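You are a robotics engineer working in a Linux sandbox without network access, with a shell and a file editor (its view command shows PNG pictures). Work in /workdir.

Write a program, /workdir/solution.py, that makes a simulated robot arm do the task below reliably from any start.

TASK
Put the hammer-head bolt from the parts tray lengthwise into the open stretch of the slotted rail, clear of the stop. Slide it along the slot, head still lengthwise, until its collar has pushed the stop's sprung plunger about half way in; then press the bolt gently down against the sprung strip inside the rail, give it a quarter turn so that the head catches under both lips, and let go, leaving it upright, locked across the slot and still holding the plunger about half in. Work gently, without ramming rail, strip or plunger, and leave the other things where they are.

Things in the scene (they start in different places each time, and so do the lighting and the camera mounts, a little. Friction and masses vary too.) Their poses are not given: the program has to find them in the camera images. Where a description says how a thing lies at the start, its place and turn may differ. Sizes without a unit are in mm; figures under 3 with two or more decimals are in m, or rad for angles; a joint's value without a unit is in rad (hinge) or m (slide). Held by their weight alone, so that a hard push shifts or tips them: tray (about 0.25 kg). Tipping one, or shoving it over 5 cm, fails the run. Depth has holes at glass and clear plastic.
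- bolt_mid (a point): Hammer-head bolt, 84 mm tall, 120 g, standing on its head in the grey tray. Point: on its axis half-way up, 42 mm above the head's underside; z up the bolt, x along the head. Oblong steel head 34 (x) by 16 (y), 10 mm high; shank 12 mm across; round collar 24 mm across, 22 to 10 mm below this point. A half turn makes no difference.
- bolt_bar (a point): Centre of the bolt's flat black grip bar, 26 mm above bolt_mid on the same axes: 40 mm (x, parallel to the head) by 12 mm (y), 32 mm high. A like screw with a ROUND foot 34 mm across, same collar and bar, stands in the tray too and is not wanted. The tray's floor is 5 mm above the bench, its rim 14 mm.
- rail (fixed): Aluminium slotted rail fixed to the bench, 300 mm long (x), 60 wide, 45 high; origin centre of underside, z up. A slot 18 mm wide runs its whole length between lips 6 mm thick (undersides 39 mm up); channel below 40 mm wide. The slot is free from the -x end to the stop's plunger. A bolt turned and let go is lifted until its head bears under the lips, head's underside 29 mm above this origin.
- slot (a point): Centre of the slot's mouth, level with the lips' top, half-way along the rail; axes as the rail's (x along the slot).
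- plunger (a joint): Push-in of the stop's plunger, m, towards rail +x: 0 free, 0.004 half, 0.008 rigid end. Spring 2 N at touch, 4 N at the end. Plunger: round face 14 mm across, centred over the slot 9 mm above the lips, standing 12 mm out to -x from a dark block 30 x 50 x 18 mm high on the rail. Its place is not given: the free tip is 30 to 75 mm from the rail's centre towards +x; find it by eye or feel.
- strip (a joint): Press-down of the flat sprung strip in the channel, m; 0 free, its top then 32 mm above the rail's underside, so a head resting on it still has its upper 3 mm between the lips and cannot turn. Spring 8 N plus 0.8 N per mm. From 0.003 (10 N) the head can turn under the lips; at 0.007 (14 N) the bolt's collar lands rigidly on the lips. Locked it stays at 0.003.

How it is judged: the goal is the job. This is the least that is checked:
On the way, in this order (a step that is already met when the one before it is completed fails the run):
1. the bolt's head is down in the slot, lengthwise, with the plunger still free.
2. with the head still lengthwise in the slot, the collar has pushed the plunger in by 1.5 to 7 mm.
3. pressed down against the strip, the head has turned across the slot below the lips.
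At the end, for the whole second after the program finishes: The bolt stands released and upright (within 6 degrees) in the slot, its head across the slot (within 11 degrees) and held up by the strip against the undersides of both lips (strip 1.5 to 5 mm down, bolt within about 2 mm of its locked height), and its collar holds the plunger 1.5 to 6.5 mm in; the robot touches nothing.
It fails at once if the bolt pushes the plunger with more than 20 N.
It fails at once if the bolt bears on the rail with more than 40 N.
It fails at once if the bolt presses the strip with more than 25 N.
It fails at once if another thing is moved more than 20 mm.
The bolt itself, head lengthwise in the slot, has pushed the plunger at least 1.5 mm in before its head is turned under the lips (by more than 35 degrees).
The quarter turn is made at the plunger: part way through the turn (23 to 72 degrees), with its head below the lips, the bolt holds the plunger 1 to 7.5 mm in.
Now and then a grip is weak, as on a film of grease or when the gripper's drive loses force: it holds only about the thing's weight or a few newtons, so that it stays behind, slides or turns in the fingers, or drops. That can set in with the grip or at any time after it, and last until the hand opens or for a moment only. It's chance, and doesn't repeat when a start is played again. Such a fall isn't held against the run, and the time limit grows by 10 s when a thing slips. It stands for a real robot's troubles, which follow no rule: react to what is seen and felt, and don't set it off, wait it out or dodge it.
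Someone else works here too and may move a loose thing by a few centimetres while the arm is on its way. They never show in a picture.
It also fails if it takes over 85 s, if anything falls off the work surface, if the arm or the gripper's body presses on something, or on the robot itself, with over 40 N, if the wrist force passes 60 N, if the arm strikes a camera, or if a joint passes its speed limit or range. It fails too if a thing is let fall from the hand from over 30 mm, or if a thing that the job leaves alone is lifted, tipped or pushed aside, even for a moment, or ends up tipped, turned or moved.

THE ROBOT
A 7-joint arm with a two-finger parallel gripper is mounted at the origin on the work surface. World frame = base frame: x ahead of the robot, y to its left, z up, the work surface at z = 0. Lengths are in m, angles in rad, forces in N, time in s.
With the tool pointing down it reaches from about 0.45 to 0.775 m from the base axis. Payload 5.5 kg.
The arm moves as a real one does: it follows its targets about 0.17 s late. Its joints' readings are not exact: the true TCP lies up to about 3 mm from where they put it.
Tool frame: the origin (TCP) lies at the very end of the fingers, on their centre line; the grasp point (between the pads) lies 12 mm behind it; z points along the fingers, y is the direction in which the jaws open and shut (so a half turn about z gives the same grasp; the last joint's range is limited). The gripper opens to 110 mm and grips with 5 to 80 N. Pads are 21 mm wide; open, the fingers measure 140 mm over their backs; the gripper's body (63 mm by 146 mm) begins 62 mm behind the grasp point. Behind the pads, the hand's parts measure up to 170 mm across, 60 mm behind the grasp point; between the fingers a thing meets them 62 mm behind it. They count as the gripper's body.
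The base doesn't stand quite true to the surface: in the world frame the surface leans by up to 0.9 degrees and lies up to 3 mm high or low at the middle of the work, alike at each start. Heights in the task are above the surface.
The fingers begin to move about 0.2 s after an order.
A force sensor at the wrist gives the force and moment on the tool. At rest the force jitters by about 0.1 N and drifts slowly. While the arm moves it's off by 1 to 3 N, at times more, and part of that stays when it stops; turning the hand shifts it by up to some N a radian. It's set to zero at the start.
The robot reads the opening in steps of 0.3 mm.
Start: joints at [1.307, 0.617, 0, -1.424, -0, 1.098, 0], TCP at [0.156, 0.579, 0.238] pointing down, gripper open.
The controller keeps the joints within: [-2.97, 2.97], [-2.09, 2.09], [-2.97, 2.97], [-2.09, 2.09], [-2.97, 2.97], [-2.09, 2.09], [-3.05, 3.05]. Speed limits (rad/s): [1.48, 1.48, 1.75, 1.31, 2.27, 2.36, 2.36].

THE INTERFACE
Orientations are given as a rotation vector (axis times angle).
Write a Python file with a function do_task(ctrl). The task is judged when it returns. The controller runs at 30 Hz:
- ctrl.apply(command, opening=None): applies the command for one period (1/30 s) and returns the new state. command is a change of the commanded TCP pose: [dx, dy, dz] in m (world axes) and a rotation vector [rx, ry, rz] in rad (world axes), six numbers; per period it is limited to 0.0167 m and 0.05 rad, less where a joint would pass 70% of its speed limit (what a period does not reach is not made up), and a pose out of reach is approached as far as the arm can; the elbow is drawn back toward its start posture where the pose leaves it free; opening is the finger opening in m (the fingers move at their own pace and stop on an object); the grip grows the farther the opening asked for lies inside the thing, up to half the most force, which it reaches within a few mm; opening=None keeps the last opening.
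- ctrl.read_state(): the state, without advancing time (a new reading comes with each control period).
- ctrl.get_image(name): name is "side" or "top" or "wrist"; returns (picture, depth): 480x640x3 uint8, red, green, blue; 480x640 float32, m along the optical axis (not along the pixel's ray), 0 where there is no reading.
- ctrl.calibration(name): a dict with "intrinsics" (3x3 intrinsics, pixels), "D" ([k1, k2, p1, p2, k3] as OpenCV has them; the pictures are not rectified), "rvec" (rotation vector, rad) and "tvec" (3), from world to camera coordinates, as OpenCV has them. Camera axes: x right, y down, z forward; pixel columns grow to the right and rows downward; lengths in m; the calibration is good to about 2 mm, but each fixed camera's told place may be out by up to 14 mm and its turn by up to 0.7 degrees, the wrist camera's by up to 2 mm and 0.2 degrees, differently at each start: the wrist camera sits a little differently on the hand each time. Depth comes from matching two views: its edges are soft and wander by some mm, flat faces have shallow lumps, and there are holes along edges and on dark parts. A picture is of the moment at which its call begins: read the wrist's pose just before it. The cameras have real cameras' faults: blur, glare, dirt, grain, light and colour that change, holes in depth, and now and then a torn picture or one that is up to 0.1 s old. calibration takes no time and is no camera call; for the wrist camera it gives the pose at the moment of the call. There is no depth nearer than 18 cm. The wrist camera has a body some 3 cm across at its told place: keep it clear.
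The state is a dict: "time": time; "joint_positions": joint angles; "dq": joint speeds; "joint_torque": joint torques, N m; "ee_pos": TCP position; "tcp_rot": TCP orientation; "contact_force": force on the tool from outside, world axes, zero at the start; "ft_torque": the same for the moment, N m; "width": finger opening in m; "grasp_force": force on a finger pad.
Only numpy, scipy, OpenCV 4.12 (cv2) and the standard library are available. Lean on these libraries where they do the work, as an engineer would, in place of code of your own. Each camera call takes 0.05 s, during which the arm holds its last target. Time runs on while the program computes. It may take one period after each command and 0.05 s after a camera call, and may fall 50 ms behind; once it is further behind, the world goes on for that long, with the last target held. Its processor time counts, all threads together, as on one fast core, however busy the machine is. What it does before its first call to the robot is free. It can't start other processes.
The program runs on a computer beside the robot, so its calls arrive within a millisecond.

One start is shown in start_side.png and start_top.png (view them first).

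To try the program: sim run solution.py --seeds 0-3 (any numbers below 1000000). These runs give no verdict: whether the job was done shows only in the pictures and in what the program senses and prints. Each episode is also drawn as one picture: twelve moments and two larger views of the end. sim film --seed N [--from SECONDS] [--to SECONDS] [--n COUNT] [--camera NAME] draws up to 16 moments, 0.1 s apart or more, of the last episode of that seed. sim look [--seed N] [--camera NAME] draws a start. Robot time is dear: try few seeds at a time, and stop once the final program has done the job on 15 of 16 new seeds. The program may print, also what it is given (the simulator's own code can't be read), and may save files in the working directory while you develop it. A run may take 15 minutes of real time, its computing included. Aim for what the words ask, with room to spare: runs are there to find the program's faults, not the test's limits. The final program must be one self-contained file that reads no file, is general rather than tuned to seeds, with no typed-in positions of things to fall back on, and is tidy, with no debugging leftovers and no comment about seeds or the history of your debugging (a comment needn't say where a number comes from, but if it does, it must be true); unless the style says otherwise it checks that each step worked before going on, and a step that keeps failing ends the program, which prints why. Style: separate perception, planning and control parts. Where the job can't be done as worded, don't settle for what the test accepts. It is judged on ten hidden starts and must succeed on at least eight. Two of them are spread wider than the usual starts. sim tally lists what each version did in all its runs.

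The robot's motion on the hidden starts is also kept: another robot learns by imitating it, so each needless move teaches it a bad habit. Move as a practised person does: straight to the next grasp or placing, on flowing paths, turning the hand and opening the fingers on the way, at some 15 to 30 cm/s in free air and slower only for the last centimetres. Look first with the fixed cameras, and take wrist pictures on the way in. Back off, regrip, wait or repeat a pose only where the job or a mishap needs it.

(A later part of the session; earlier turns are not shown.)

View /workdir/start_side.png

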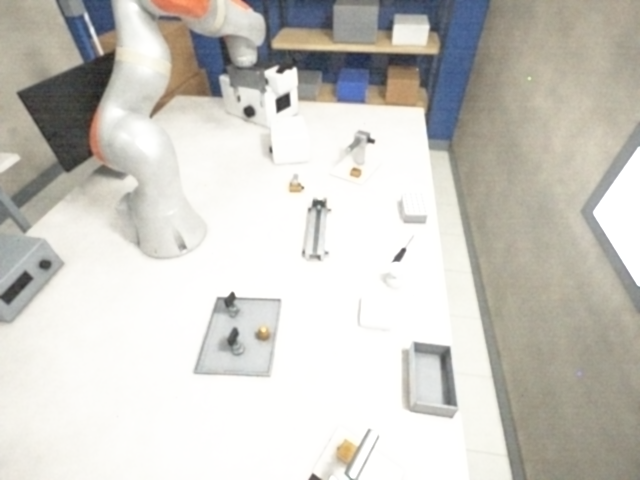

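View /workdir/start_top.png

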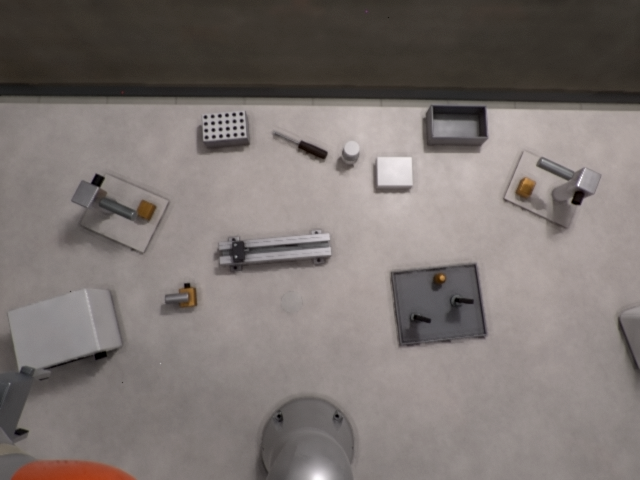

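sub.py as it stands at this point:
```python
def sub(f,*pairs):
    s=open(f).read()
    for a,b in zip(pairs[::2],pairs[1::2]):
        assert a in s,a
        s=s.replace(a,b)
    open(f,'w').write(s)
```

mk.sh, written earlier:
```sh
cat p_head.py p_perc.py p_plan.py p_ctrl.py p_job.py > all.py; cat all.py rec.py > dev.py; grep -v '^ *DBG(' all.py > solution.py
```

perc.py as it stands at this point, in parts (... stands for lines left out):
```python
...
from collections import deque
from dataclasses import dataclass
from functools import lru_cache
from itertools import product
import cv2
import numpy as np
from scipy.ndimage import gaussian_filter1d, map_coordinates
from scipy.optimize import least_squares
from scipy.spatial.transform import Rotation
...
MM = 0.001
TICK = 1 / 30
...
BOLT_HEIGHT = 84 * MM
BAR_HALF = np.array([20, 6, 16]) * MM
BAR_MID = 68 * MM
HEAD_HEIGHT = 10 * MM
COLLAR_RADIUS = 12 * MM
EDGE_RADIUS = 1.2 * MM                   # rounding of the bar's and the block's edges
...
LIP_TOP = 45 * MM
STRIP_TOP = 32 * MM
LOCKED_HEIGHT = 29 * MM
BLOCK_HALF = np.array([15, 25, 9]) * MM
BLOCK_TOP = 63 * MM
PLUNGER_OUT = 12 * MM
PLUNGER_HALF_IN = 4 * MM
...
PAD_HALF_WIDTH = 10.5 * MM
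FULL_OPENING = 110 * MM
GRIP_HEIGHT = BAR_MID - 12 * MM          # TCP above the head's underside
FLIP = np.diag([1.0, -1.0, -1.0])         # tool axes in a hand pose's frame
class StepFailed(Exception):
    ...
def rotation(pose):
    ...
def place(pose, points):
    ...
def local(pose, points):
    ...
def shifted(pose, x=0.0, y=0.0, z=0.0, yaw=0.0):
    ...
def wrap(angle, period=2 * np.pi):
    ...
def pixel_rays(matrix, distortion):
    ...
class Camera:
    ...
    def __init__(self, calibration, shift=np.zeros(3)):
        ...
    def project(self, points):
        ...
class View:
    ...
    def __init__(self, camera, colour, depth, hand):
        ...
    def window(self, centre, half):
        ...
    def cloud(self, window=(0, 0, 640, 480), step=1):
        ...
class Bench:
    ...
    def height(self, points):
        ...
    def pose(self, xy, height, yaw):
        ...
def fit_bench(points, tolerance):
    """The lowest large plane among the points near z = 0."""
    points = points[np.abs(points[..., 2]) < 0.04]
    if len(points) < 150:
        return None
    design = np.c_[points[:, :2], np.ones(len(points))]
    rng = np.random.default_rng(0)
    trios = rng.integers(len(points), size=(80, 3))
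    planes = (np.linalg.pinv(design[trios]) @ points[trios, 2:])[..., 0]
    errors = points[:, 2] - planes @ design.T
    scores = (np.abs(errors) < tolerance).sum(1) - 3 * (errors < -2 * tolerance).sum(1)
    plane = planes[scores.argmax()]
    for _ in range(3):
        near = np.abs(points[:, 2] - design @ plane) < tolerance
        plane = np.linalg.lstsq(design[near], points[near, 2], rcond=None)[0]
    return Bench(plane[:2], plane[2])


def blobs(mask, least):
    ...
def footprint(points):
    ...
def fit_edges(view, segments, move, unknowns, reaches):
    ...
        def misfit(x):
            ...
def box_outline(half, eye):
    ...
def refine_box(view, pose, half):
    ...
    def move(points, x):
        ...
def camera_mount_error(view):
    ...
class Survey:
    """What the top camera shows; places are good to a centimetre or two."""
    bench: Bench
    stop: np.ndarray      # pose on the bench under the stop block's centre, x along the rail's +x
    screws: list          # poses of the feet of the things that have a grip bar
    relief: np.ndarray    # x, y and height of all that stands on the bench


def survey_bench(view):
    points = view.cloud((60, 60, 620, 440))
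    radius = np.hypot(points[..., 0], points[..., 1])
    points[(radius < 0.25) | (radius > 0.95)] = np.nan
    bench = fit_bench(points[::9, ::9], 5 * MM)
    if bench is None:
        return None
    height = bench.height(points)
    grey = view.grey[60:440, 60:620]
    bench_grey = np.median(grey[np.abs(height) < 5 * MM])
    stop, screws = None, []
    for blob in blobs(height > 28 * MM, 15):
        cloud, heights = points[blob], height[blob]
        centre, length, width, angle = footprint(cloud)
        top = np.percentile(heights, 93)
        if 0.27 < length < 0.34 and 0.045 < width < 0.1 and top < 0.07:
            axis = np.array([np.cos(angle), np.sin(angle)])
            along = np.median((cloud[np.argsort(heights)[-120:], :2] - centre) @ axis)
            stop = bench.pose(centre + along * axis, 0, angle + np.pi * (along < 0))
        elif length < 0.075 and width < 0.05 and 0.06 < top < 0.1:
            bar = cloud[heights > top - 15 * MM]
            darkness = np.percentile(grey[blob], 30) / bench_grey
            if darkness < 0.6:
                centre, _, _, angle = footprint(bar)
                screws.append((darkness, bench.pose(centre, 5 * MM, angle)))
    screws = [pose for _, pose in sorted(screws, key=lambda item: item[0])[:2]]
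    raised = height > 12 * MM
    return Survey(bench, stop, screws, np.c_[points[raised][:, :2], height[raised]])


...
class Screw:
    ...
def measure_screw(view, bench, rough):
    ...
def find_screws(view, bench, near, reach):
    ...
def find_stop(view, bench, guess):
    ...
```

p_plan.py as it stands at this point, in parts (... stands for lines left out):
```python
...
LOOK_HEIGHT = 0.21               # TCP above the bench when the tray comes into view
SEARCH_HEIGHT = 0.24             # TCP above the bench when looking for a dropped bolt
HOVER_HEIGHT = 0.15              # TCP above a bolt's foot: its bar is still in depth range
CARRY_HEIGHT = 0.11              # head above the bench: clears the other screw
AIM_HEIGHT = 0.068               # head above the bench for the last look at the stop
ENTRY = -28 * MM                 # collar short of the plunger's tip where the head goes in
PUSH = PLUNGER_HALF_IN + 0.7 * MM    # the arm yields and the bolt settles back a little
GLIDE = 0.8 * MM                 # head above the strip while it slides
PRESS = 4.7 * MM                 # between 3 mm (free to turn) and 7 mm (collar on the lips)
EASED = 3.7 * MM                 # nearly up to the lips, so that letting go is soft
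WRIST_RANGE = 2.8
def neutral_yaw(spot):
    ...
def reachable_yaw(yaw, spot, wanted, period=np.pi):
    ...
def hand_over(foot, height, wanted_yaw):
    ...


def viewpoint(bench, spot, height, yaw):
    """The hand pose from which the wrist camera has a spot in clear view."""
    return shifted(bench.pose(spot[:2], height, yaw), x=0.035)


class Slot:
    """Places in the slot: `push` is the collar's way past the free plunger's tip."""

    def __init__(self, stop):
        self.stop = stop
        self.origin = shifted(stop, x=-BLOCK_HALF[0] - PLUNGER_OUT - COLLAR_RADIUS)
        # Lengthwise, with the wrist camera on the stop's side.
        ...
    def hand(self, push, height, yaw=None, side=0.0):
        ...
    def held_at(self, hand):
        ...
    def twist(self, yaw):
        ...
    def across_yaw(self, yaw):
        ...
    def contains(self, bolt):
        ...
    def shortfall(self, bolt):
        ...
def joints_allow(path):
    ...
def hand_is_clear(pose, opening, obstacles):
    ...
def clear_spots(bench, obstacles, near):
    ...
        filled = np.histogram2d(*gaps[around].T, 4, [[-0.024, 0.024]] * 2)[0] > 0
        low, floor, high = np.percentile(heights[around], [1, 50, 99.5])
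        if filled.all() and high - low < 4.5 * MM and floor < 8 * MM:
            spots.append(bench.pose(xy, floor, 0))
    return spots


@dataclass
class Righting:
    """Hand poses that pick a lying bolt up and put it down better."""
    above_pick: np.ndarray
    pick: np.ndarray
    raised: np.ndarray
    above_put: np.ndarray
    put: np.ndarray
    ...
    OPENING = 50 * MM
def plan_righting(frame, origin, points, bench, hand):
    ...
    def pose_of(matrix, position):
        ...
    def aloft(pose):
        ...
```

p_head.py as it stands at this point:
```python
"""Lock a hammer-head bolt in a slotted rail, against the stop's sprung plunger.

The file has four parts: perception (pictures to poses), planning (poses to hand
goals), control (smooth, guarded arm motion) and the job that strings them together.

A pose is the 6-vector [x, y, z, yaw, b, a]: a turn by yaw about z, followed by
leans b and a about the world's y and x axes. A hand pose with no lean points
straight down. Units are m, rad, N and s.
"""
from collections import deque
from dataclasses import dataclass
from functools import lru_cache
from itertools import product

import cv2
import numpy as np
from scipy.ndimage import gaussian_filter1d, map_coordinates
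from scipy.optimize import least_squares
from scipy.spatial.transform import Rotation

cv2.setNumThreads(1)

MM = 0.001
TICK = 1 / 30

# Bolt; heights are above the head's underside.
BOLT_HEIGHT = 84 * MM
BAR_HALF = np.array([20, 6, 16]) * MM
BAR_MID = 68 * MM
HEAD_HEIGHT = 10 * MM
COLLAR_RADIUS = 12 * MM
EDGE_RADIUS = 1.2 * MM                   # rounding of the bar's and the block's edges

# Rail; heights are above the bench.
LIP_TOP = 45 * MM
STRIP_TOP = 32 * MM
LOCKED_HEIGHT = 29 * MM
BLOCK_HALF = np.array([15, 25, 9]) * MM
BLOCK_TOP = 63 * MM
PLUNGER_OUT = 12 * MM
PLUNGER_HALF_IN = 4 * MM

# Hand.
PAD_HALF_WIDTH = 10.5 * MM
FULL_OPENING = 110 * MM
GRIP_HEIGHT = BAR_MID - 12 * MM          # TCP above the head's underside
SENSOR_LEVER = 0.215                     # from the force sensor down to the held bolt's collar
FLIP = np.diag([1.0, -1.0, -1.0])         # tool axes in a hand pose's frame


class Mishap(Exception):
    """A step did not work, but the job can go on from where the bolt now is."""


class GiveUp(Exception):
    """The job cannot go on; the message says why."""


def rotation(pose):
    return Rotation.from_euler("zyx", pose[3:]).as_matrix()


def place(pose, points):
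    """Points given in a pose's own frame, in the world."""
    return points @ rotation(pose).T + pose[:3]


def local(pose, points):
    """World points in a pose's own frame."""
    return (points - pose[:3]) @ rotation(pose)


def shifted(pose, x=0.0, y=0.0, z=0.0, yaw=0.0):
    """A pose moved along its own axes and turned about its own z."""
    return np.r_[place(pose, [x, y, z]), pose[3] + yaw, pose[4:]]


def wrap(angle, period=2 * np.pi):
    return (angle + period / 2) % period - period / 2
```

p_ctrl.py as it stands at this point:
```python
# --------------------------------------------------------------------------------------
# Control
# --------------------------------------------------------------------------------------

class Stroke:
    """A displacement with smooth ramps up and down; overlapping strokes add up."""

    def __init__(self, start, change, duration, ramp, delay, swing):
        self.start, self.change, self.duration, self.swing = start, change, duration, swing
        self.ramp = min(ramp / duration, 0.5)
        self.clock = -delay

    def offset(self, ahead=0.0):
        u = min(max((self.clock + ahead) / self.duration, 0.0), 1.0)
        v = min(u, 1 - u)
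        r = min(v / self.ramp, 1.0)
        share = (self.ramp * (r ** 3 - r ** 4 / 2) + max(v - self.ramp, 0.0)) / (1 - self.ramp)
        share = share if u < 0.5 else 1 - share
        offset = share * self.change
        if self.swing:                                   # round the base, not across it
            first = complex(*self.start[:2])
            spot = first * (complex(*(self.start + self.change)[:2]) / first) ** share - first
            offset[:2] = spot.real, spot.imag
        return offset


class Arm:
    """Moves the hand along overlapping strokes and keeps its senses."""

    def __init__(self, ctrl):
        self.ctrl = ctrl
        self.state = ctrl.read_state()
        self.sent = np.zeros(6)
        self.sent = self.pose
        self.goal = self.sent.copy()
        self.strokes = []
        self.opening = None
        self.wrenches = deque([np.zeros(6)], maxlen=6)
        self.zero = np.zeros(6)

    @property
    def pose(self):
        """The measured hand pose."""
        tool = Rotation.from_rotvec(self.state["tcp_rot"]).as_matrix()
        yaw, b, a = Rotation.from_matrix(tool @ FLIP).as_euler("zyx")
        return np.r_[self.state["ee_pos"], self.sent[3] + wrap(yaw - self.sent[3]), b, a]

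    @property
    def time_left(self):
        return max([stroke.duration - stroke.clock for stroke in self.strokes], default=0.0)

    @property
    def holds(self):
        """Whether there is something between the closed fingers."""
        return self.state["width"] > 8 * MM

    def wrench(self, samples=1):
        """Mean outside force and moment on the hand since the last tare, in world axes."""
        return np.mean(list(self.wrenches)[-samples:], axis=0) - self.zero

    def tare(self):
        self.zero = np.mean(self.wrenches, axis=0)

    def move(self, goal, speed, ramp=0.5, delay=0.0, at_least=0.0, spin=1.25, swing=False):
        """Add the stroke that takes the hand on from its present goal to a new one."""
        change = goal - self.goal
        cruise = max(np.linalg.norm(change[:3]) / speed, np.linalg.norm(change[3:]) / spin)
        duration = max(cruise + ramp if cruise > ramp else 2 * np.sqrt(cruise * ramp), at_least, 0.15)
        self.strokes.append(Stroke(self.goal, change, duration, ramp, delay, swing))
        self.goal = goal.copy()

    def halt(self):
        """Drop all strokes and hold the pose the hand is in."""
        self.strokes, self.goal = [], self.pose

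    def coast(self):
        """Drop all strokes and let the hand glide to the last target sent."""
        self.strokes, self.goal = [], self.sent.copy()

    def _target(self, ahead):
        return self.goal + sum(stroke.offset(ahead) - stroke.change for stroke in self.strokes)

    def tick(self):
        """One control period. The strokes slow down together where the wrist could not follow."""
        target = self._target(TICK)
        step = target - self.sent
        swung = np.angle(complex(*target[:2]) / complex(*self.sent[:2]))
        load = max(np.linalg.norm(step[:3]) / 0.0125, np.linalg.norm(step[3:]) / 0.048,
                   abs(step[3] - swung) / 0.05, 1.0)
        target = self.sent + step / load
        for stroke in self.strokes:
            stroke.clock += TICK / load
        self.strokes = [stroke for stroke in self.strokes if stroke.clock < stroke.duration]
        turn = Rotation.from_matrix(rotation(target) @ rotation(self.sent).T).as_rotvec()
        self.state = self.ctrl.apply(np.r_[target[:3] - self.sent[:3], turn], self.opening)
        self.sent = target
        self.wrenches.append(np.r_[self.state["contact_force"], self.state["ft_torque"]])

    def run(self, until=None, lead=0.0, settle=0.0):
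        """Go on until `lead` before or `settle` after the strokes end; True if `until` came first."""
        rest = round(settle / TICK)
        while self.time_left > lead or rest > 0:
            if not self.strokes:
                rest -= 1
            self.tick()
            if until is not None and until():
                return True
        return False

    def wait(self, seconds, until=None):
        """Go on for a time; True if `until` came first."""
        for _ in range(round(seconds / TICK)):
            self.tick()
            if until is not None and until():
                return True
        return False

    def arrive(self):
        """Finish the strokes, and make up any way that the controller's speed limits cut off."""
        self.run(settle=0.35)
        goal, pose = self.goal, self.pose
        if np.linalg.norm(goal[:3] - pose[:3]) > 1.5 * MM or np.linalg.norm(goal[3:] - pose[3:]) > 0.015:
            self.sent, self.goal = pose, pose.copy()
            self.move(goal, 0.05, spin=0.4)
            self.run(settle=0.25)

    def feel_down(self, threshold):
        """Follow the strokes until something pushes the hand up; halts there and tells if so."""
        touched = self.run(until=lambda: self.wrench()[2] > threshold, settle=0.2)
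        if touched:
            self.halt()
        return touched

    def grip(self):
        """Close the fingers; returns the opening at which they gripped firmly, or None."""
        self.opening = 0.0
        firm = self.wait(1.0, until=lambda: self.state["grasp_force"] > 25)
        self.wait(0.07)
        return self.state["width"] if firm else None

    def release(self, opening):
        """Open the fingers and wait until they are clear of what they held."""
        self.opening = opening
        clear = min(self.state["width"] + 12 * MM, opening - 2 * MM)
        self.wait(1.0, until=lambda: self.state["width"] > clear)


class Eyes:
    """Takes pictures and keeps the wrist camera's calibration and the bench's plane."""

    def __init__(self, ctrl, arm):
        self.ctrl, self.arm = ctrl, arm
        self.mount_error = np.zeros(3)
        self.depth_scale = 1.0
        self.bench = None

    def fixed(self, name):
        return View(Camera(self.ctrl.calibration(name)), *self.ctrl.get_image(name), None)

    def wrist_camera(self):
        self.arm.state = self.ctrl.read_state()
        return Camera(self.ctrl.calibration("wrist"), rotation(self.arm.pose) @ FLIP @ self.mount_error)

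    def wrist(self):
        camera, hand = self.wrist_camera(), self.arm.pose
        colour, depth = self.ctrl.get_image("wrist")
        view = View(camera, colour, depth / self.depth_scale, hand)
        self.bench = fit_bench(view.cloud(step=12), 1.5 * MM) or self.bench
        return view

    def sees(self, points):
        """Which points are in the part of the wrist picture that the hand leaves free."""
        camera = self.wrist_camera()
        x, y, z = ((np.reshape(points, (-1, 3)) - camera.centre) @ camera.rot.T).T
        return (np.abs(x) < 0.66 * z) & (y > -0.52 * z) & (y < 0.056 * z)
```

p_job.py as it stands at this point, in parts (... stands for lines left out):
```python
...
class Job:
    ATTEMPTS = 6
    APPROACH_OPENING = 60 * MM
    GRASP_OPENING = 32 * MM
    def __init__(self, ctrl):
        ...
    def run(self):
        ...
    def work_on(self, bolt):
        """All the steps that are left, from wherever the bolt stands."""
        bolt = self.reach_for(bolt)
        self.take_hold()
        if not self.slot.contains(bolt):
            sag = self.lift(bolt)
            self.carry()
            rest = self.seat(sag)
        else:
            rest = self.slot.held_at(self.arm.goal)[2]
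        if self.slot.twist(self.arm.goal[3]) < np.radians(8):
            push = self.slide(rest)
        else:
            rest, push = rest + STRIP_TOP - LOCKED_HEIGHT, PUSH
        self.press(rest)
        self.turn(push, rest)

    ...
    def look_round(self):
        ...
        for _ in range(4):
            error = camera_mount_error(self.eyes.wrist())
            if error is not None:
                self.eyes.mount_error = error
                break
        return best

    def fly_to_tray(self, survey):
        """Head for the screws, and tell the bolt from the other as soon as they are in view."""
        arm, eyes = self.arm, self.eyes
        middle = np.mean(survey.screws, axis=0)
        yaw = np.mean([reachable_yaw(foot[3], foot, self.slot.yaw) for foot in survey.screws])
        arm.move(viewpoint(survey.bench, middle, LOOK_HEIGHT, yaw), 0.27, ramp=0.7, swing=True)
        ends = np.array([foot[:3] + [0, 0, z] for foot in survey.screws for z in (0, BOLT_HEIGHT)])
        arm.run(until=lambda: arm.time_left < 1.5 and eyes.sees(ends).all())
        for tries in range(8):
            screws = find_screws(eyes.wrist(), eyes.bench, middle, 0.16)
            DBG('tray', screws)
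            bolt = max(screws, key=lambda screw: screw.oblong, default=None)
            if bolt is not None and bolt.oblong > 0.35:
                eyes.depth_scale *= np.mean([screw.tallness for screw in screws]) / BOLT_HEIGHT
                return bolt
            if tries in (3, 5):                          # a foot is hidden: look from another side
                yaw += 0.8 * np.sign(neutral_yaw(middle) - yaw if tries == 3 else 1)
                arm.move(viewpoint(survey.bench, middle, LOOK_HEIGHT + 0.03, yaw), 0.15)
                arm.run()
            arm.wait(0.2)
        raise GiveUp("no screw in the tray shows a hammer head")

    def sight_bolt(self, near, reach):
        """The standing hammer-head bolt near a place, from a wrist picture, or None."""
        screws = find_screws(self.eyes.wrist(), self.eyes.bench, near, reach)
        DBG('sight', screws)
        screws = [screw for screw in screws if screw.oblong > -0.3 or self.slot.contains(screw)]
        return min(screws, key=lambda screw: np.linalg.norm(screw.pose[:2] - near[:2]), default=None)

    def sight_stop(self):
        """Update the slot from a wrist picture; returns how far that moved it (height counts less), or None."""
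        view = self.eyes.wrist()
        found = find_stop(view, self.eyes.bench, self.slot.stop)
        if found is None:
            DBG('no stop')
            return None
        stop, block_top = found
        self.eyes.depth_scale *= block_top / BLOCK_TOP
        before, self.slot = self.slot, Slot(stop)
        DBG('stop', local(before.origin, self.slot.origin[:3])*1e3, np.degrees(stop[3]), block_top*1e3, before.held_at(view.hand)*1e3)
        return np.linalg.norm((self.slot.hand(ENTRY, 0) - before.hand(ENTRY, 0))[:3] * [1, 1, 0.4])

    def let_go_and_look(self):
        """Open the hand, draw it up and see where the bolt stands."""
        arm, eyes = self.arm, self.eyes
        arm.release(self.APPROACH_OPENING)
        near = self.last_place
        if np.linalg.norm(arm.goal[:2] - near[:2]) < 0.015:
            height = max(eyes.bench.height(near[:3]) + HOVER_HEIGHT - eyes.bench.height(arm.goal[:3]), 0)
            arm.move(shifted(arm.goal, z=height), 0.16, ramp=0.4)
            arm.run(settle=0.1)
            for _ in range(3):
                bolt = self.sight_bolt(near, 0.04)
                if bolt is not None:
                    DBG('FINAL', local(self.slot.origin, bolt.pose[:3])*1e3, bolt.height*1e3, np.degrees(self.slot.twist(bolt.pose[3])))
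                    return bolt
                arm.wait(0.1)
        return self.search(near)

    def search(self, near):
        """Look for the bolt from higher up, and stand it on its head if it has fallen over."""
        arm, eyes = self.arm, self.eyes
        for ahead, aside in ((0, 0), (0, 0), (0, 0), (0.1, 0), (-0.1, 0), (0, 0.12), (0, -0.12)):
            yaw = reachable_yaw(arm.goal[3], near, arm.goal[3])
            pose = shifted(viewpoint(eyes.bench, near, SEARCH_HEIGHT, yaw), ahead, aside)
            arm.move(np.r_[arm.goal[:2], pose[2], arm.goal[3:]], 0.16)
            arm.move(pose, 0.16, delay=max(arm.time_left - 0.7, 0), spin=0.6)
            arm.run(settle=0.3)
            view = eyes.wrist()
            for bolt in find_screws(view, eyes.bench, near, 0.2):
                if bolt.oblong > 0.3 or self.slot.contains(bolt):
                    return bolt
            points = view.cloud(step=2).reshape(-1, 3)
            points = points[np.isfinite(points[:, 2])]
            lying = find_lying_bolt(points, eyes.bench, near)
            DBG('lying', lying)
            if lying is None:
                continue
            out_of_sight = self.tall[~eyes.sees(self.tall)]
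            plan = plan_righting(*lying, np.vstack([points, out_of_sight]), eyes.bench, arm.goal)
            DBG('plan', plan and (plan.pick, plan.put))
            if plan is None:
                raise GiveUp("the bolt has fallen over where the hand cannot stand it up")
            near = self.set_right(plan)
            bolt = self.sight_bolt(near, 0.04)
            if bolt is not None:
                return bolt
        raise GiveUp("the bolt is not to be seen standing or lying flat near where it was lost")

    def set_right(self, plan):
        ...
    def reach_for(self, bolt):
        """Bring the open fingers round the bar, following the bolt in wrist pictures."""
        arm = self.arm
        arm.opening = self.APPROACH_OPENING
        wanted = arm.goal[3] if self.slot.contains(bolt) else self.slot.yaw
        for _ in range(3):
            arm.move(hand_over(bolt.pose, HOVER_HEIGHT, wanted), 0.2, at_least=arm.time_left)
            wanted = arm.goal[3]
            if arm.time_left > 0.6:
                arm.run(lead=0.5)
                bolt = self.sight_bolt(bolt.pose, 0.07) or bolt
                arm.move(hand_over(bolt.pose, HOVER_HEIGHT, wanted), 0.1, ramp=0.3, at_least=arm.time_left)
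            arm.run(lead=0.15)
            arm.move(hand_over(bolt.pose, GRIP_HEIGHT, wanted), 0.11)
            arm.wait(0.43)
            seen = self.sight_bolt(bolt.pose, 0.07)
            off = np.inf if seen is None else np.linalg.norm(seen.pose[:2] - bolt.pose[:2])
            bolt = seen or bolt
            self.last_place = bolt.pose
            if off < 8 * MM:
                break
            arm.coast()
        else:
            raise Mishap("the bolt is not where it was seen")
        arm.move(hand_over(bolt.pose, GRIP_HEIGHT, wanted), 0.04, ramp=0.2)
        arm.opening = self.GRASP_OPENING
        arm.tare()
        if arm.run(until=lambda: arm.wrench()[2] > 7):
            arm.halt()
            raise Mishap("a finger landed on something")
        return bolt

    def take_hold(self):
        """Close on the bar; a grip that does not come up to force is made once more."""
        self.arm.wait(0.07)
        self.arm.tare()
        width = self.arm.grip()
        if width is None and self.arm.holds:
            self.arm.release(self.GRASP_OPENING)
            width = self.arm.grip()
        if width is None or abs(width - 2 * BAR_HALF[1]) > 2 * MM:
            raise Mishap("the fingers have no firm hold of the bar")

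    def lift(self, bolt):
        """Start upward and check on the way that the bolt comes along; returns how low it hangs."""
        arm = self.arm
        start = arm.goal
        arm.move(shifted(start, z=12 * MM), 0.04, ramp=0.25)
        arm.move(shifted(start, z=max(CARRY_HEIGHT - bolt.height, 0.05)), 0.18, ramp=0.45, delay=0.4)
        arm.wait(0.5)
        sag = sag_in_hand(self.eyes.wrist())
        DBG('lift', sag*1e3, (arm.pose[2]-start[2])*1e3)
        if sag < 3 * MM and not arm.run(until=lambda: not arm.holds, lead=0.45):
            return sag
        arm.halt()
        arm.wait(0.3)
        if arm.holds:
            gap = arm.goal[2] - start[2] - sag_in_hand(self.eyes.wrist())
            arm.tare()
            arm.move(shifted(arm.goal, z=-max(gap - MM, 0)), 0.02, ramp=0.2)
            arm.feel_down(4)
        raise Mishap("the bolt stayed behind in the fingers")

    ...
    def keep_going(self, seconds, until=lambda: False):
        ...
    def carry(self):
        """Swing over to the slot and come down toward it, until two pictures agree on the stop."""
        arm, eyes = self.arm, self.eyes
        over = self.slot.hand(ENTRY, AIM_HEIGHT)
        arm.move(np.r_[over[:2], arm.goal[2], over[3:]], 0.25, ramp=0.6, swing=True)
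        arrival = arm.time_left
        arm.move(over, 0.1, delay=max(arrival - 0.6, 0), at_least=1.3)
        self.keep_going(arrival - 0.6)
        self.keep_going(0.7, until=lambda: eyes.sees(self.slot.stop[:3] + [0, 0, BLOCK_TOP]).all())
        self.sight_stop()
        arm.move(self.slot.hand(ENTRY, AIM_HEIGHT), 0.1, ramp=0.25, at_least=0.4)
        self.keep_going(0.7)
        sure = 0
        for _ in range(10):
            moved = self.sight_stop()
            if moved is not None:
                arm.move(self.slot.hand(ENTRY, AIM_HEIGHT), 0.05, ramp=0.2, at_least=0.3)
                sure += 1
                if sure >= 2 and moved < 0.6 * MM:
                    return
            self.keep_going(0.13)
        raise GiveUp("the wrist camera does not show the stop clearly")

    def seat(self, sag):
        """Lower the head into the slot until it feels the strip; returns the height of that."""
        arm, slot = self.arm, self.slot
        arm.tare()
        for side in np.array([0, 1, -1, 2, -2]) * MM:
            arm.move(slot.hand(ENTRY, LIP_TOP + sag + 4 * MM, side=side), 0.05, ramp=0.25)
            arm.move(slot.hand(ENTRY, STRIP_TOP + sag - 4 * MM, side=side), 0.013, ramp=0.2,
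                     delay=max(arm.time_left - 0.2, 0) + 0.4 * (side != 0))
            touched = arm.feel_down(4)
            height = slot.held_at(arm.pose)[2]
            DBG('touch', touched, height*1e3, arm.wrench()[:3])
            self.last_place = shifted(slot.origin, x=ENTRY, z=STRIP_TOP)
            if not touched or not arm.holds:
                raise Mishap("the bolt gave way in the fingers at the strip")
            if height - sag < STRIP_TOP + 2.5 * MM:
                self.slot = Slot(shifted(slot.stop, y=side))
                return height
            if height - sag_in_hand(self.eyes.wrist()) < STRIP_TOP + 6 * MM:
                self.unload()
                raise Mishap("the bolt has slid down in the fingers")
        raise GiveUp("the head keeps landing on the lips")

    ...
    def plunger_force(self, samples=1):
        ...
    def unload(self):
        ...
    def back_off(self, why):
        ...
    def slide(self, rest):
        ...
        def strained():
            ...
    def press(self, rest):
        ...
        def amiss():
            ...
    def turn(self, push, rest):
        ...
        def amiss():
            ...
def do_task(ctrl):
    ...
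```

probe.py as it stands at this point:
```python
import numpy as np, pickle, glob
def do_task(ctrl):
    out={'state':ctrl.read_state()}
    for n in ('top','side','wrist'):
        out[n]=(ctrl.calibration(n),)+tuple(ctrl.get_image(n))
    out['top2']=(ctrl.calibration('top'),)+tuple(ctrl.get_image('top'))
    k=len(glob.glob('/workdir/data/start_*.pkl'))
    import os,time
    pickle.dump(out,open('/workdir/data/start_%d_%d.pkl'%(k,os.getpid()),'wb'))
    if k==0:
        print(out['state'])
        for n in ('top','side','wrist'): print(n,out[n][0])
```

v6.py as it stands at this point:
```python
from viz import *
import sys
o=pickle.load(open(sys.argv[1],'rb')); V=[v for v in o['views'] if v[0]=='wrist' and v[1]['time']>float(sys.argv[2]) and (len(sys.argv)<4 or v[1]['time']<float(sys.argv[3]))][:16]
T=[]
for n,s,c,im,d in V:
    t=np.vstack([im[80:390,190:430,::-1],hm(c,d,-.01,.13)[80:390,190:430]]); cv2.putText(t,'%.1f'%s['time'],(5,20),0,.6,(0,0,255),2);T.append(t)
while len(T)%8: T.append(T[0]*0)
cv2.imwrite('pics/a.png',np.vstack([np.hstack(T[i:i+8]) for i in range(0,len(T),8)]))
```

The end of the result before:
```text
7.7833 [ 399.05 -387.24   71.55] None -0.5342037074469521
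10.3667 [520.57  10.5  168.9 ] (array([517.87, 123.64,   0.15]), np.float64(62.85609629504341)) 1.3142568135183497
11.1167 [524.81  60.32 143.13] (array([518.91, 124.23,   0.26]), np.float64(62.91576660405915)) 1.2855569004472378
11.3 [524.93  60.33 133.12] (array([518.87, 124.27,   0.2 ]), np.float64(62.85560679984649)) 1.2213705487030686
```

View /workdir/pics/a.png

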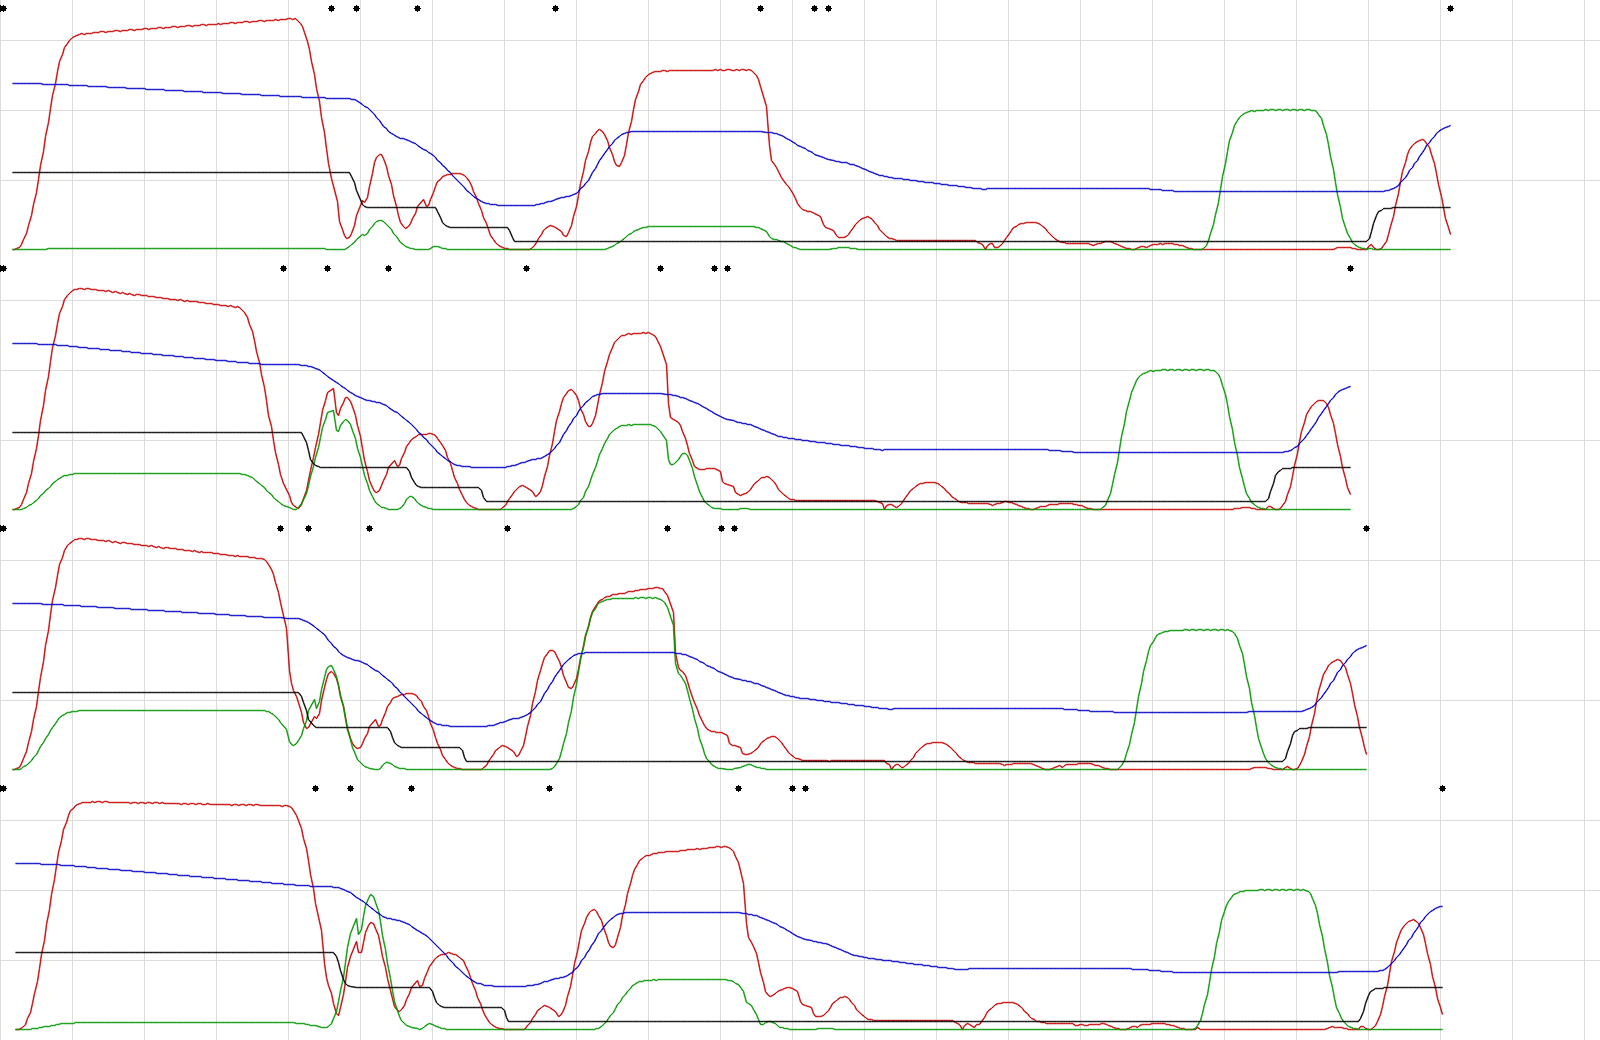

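```bash
cd /workdir; python3 - <<'E'
from sub import sub
p=open('p_perc.py').read()
a=p.index('def survey_bench'); b=p.index('@dataclass\nclass Screw')
p=p[:a]+'''def locate_rail(points, height, bench):
    """The stop's pose, from the long blob of the rail's height and the step on it; or None."""
    for lowest, trim in ((28 * MM, 1), (34 * MM, 5), (30 * MM, 11)):      # trimming parts it from neighbours
        band = cv2.morphologyEx(((height > lowest) & (height < 0.072)).astype(np.uint8), cv2.MORPH_CLOSE, np.ones((5, 5)))
        band = cv2.morphologyEx(band, cv2.MORPH_OPEN, cv2.getStructuringElement(cv2.MORPH_ELLIPSE, (trim, trim)))
        for blob in blobs((band > 0) & (height > lowest), 1000):
            centre, length, width, angle = footprint(points[blob])
            if 0.275 < length < 0.325 and 0.05 < width < 0.085:
                axis = np.array([np.cos(angle), np.sin(angle)])
                along = np.median((points[blob][np.argsort(height[blob])[-120:], :2] - centre) @ axis)
                return bench.pose(centre + along * axis, 0, angle + np.pi * (along < 0))
    return None


def locate_bars(points, height, darkness, bench, stop):
    """Foot poses under the (at most two) small dark things of a screw's height."""
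    found = []
    for blob in blobs(height > 0.052, 8):
        top = np.percentile(height[blob], 90)
        centre, length, width, _ = footprint(points[blob])
        dark = np.percentile(darkness[blob], 30)
        if length < 0.065 and width < 0.04 and 0.062 < top < 0.1 and dark < 0.75 and np.linalg.norm(centre - stop[:2]) > 0.06:
            centre, _, _, angle = footprint(points[blob & (height > top - 15 * MM)])
            found.append((dark, bench.pose(centre, 5 * MM, angle)))
    feet = [foot for _, foot in sorted(found, key=lambda item: item[0])]
    pairs = [[one, other] for one, other in combinations(feet, 2) if 0.035 < np.linalg.norm((one - other)[:2]) < 0.22]
    return pairs[0] if pairs else feet[:1]


def survey_bench(view):
    """The layout from a top picture, or None if the rail or the screws are not found."""
    points = view.cloud((20, 60, 620, 440))
    grey = view.grey[60:440, 20:620]
    radius = np.hypot(points[..., 0], points[..., 1])
    points[(radius < 0.25) | (radius > 0.92)] = np.nan
    bench = fit_bench(points[::9, ::9], 5 * MM)
    if bench is None:
        return None
    height = bench.height(points)
    stop = locate_rail(points, height, bench)
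    if stop is None:
        return None
    screws = locate_bars(points, height, grey / np.median(grey[np.abs(height) < 5 * MM]), bench, stop)
    return Survey(bench, stop, points[(height > 0.05) & (height < 0.2)], screws) if screws else None


'''+p[b:]
open('p_perc.py','w').write(p)
sub('p_head.py','import product','import combinations, product')
sub('p_ctrl.py','''        return (np.abs(x) < 0.66 * z) & (y > -0.52 * z) & (y < 0.056 * z)''','''        beyond_fingers = (np.abs(x) < 0.68 * z) & (y > -0.52 * z) & (y < 0.06 * z)
        between_fingers = (x > -0.33 * z) & (x < 0.03 * z) & (y > 0) & (y < 0.29 * z)
        return beyond_fingers | (between_fingers & (self.arm.state["width"] > 0.1))''',
'''        """Whether there is something between the closed fingers."""
        return self.state["width"] > 8 * MM''','''        """Whether the closed fingers have something between them."""
        return self.state["width"] > 8 * MM and max(self.pad_forces) > 0.05''',
'''        self.zero = np.zeros(6)
''','''        self.pad_forces = deque([0.0], maxlen=3)
        self.zero = np.zeros(6)
''','''self.state["ft_torque"]])
''','''self.state["ft_torque"]])
        self.pad_forces.append(self.state["grasp_force"])
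''')
j=open('p_job.py').read()
a=j.index('    def fly_to_tray'); b=j.index('    def sight_bolt')
j=j[:a]+'''    def fly_to_tray(self, survey):
        """Head for the screws, and tell the bolt from the other as soon as one is in view."""
        arm, eyes = self.arm, self.eyes
        middle = np.mean(survey.screws, axis=0)
        yaw = np.mean([reachable_yaw(foot[3], foot, self.slot.yaw) for foot in survey.screws])
        arm.move(viewpoint(survey.bench, middle, LOOK_HEIGHT, yaw), 0.24, ramp=0.7, swing=True)
        ends = np.array([[foot[:3], foot[:3] + [0, 0, BOLT_HEIGHT]] for foot in survey.screws])
        arm.run(until=lambda: arm.time_left < 1.4 and eyes.sees(ends).reshape(-1, 2).all(1).any())
        for tries in range(10):
            screws = find_screws(eyes.wrist(), eyes.bench, middle, 0.16)
            DBG('tray', arm.time_left, screws)
            bolt = choose_bolt(screws, survey.screws)
            if bolt is not None:
                eyes.depth_scale *= np.mean([screw.tallness for screw in screws]) / BOLT_HEIGHT
                return bolt
            if tries in (5, 7):                          # the feet are hidden: look from another side
                yaw += 0.8 * np.sign(neutral_yaw(middle) - yaw)
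                arm.move(viewpoint(survey.bench, middle, SEARCH_HEIGHT, yaw), 0.15)
                arm.run()
            arm.wait(0.25)
        raise GiveUp("no screw in the tray shows a hammer head")

'''+j[b:]
open('p_job.py','w').write(j)
sub('p_plan.py','class Slot:','''def choose_bolt(screws, surveyed):
    """The screw seen to have a hammer head, or else the surveyed one that is not the round one."""
    if not screws:
        return None
    best = max(screws, key=lambda screw: screw.oblong)
    if best.oblong > 0.35:
        return best
    worst = min(screws, key=lambda screw: screw.oblong)
    if worst.oblong > -0.6:
        return None
    if best.oblong > -0.3:
        return best
    same, *others = sorted(surveyed, key=lambda foot: np.linalg.norm(foot[:2] - worst.pose[:2]))
    if not others or np.linalg.norm(same[:2] - worst.pose[:2]) > 0.035:
        return None
    pose = np.r_[others[0][:3] + worst.pose[:3] - same[:3], others[0][3], worst.pose[4:]]
    return Screw(pose, worst.height, 0.0, BOLT_HEIGHT)


class Slot:''')
sub('p_job.py',"key=lambda screw: np.linalg.norm(screw.pose[:2] - near[:2]), default=None)","key=lambda screw: np.linalg.norm(screw.pose[:2] - near[:2]) - 0.04 * screw.oblong, default=None)",
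"bolt = self.sight_bolt(near, 0.04)\n                if","bolt = self.sight_bolt(near, 0.06)\n                if",
"            for _ in range(3):\n                bolt = self.sight","            for _ in range(2):\n                bolt = self.sight",
"        for ahead, aside in ((0, 0), (0, 0), (0, 0), (0.1, 0), (-0.1, 0), (0, 0.12), (0, -0.12)):","        arm.opening = FULL_OPENING\n        for ahead, aside in ((0, 0), (0, 0), (0, 0), (0.13, 0), (-0.12, 0), (0.04, 0.13), (0.04, -0.13)):",
"            view = eyes.wrist()\n            for bolt in find_screws(view, eyes.bench, near, 0.2):","            view, centre = eyes.wrist(), shifted(pose, x=-0.05)\n            for bolt in find_screws(view, eyes.bench, centre, 0.2):",
"find_lying_bolt(points, eyes.bench, near)","find_lying_bolt(points, eyes.bench, centre)",
"            arm.run(lead=0.15)\n","            arm.run(lead=0.22)\n","arm.wait(0.43)","arm.wait(0.5)",
"ramp=0.45, delay=0.4)","ramp=0.45, delay=0.3)","sag < 3 * MM and not arm.run(until=lambda: not arm.holds, lead=0.45):\n            return sag","sag < 3 * MM and not arm.run(until=lambda: not arm.holds, lead=0.45):\n            return",
'''that the bolt comes along; returns how low it hangs."""''','''that the bolt comes along."""''',
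"            sag = self.lift(bolt)\n            self.carry()\n            rest = self.seat(sag)","            self.lift(bolt)\n            rest = self.seat(sag=self.carry())",
'''until two pictures agree on the stop."""''','''until two pictures agree on the stop.

        Returns how low the bolt hangs in the fingers.
        """''',
"def sight_stop(self):","def sight_stop(self, view):","        view = self.eyes.wrist()\n        found","        found",
"        self.sight_stop()\n","        self.sight_stop(eyes.wrist())\n","            moved = self.sight_stop()\n","            view = eyes.wrist()\n            moved = self.sight_stop(view)\n",
"moved < 0.6 * MM:\n                    return\n","moved < 0.6 * MM:\n                    return np.clip(sag_in_hand(view), -8 * MM, 18 * MM)\n",
"if height - sag < STRIP_TOP + 2.5 * MM:","if sag < 4 * MM and height - sag < STRIP_TOP + 4 * MM:",
"STRIP_TOP + 6 * MM","STRIP_TOP + 7 * MM",
"if width is None and self.arm.holds:",'if width is None and self.arm.state["width"] > 8 * MM:',
"        if arm.holds:\n            gap",'        if arm.state["width"] > 8 * MM:\n            gap',
"DBG('touch', touched,","DBG('touch', touched, sag*1e3,")
E
sh mk.sh; sim run probe.py --seeds 200-219 >/dev/null; cat > t10.py <<'E'
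from all import *
import pickle,glob,time
np.set_printoptions(precision=0,suppress=True,linewidth=200)
def show(p): return np.r_[p[:2]*1e3,np.degrees(p[3])]
T=[]
for f in sorted(glob.glob('data/start_*')):
    o=pickle.load(open(f,'rb'))
    for k in('top','top2'):
        cal,im,d=o[k]; t=time.time(); v=View(Camera(cal),im,d,None); S=survey_bench(v); print('%.3f'%(time.time()-t),S and (show(S.stop),[show(s) for s in S.screws]),end=' | ')
    print(); im=im[...,::-1].copy()
    if S:
        for p in [S.stop]+S.screws: cv2.circle(im,tuple(v.camera.project(p[:3]+[0,0,.07])[0].astype(int)),10,(0,0,255),1)
    T.append(im[130:390,150:540])
cv2.imwrite('pics/a.png',np.vstack([np.hstack(T[i:i+5]) for i in range(0,25,5)]))
E
OMP_NUM_THREADS=1 python3 t10.py | sed 's/array//g'
```

View /workdir/pics/a.png

```text
0.081 (([555., 203.,  92.]), [([ 482., -450.,  132.]), ([ 493., -368.,  142.])]) | 0.039 (([555., 205.,  92.]), [([ 483., -452.,  135.]), ([ 496., -370.,  129.])]) | 
0.056 (([548., 286.,  82.]), [([ 550., -282.,  128.]), ([ 617., -274.,  139.])]) | 0.046 (([549., 287.,  83.]), [([ 549., -282.,  134.]), ([ 617., -275.,  139.])]) | 
0.050 (([623.,  86.,  80.]), [([ 437., -209.,   16.]), ([ 458., -316.,  106.])]) | 0.048 (([622.,  86.,  82.]), [([ 455., -320.,   84.]), ([ 435., -214.,   24.])]) | 
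0.048 (([497., 308.,  91.]), [([ 427., -209.,  126.]), ([419., -99.,  20.])]) | 0.045 (([494., 307.,  93.]), [([ 428., -212.,  134.]), ([419., -97., 179.])]) | 
0.047 (([611., 262.,  85.]), [([ 507., -395.,   83.]), ([ 488., -276.,  144.])]) | 0.044 (([612., 260.,  85.]), [([ 508., -395.,   89.]), ([ 488., -271.,  160.])]) | 
0.050 (([663.,  87.,  94.]), [([ 406., -462.,  105.]), ([ 386., -362.,  131.])]) | 0.059 (([663.,  89.,  95.]), [([ 407., -462.,  101.]), ([ 387., -360.,  112.])]) | 
0.059 (([516., 322.,  92.]), [([ 570., -303.,   45.]), ([ 493., -221.,   56.])]) | 0.056 (([517., 322.,  91.]), [([ 569., -303.,   36.]), ([ 489., -222.,   49.])]) | 
0.059 (([654., 147.,  94.]), [([ 400., -313.,   47.]), ([ 401., -204.,   65.])]) | 0.059 (([656., 147.,  94.]), [([ 402., -313.,   57.]), ([ 403., -206.,   56.])]) | 
0.060 (([669., 210.,  75.]), [([ 589., -313.,  178.]), ([ 569., -200.,   35.])]) | 0.061 (([669., 212.,  74.]), [([ 589., -313.,  178.]), ([ 569., -201.,   43.])]) | 
0.072 (([494., 125.,  97.]), [([ 499., -277.,   31.]), ([ 489., -201.,   83.])]) | 0.058 (([491., 125.,  98.]), [([ 499., -278.,   24.]), ([ 490., -200.,   90.])]) | 
0.057 (([465., 199.,  89.]), [([ 442., -274.,    5.]), ([ 407., -189.,   92.])]) | 0.058 (([464., 196.,  88.]), [([ 441., -277.,   19.]), ([ 405., -189.,   92.])]) | 
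0.059 (([610., 240.,  79.]), [([ 560., -246.,  179.]), ([ 505., -135.,  118.])]) | 0.056 (([611., 239.,  77.]), [([ 511., -141.,  136.]), ([ 559., -244.,  172.])]) | 
0.061 (([602., 184., 100.]), [([ 475., -247.,  178.]), ([ 432., -362.,   35.])]) | 0.054 (([601., 183., 101.]), [([ 476., -247.,    8.]), ([ 431., -363.,   32.])]) | 
0.054 (([683., 160., 101.]), [([ 538., -294.,  166.]), ([ 469., -180.,   38.])]) | 0.052 (([688., 162.,  99.]), [([ 541., -297.,  162.]), ([ 470., -178.,   45.])]) | 
0.055 (([501., 232.,  93.]), [([ 496., -263.,  167.]), ([ 475., -150.,   91.])]) | 0.053 (([502., 231.,  91.]), [([ 475., -151.,   86.]), ([ 495., -261.,  175.])]) | 
0.053 (([623., 268.,  95.]), [([ 499., -127.,  119.]), ([ 496., -234.,  140.])]) | 0.054 (([624., 267.,  94.]), [([ 499., -127.,  134.]), ([ 497., -236.,  134.])]) | 
0.056 (([556., 257.,  94.]), [([ 544., -306.,   33.]), ([ 472., -299.,   98.])]) | 0.055 (([558., 259.,  94.]), [([ 472., -299.,  103.]), ([ 544., -306.,   18.])]) | 
0.057 (([655., 270., 104.]), [([ 461., -413.,  158.]), ([ 471., -330.,  158.])]) | 0.057 (([657., 272., 103.]), [([ 461., -412.,  150.]), ([ 473., -331.,  146.])]) | 
0.057 (([632., 240., 103.]), [([ 533., -224.,   47.]), ([ 546., -319.,  132.])]) | 0.054 (([632., 238., 103.]), [([ 547., -321.,  133.]), ([ 531., -226.,   28.])]) | 
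0.059 (([593., 274.,  75.]), [([ 485., -198.,  143.]), ([ 448., -307.,  133.])]) | 0.058 (([592., 272.,  75.]), [([ 486., -199.,  140.]), ([ 447., -306.,  144.])]) | 
0.062 (([694., 112.,  77.]), [([ 459., -351.,  177.]), ([ 449., -439.,  158.])]) | 0.054 (([694., 113.,  77.]), [([ 454., -436.,  170.]), ([ 460., -351.,  176.])]) | 
0.058 (([678., 194.,  83.]), [([ 516., -373.,   39.]), ([ 548., -261.,   97.])]) | 0.054 (([676., 191.,  83.]), [([ 516., -372.,   36.]), ([ 545., -257.,   88.])]) | 
0.055 (([677., 201.,  93.]), [([ 551., -349.,  172.]), ([ 592., -270.,   82.])]) | 0.050 (([678., 200.,  93.]), [([ 552., -350.,  179.]), ([ 592., -265.,   85.])]) | 
0.052 (([630., 288.,  83.]), [([ 511., -297.,   17.]), ([ 509., -161.,  154.])]) | 0.049 (([629., 290.,  83.]), [([ 510., -298.,   21.]), ([ 507., -162.,  134.])]) | 
0.051 (([566., 174.,  95.]), [([ 470., -331.,  171.]), ([ 465., -223.,   30.])]) | 0.054 (([565., 174.,  96.]), [([ 470., -332.,  178.]), ([ 465., -218.,   26.])]) | 
0.051 (([521., 198.,  80.]), [([ 440., -463.,   61.]), ([ 450., -352.,   48.])]) | 0.053 (([521., 196.,  81.]), [([ 442., -460.,   66.]), ([ 451., -353.,   45.])]) |
```

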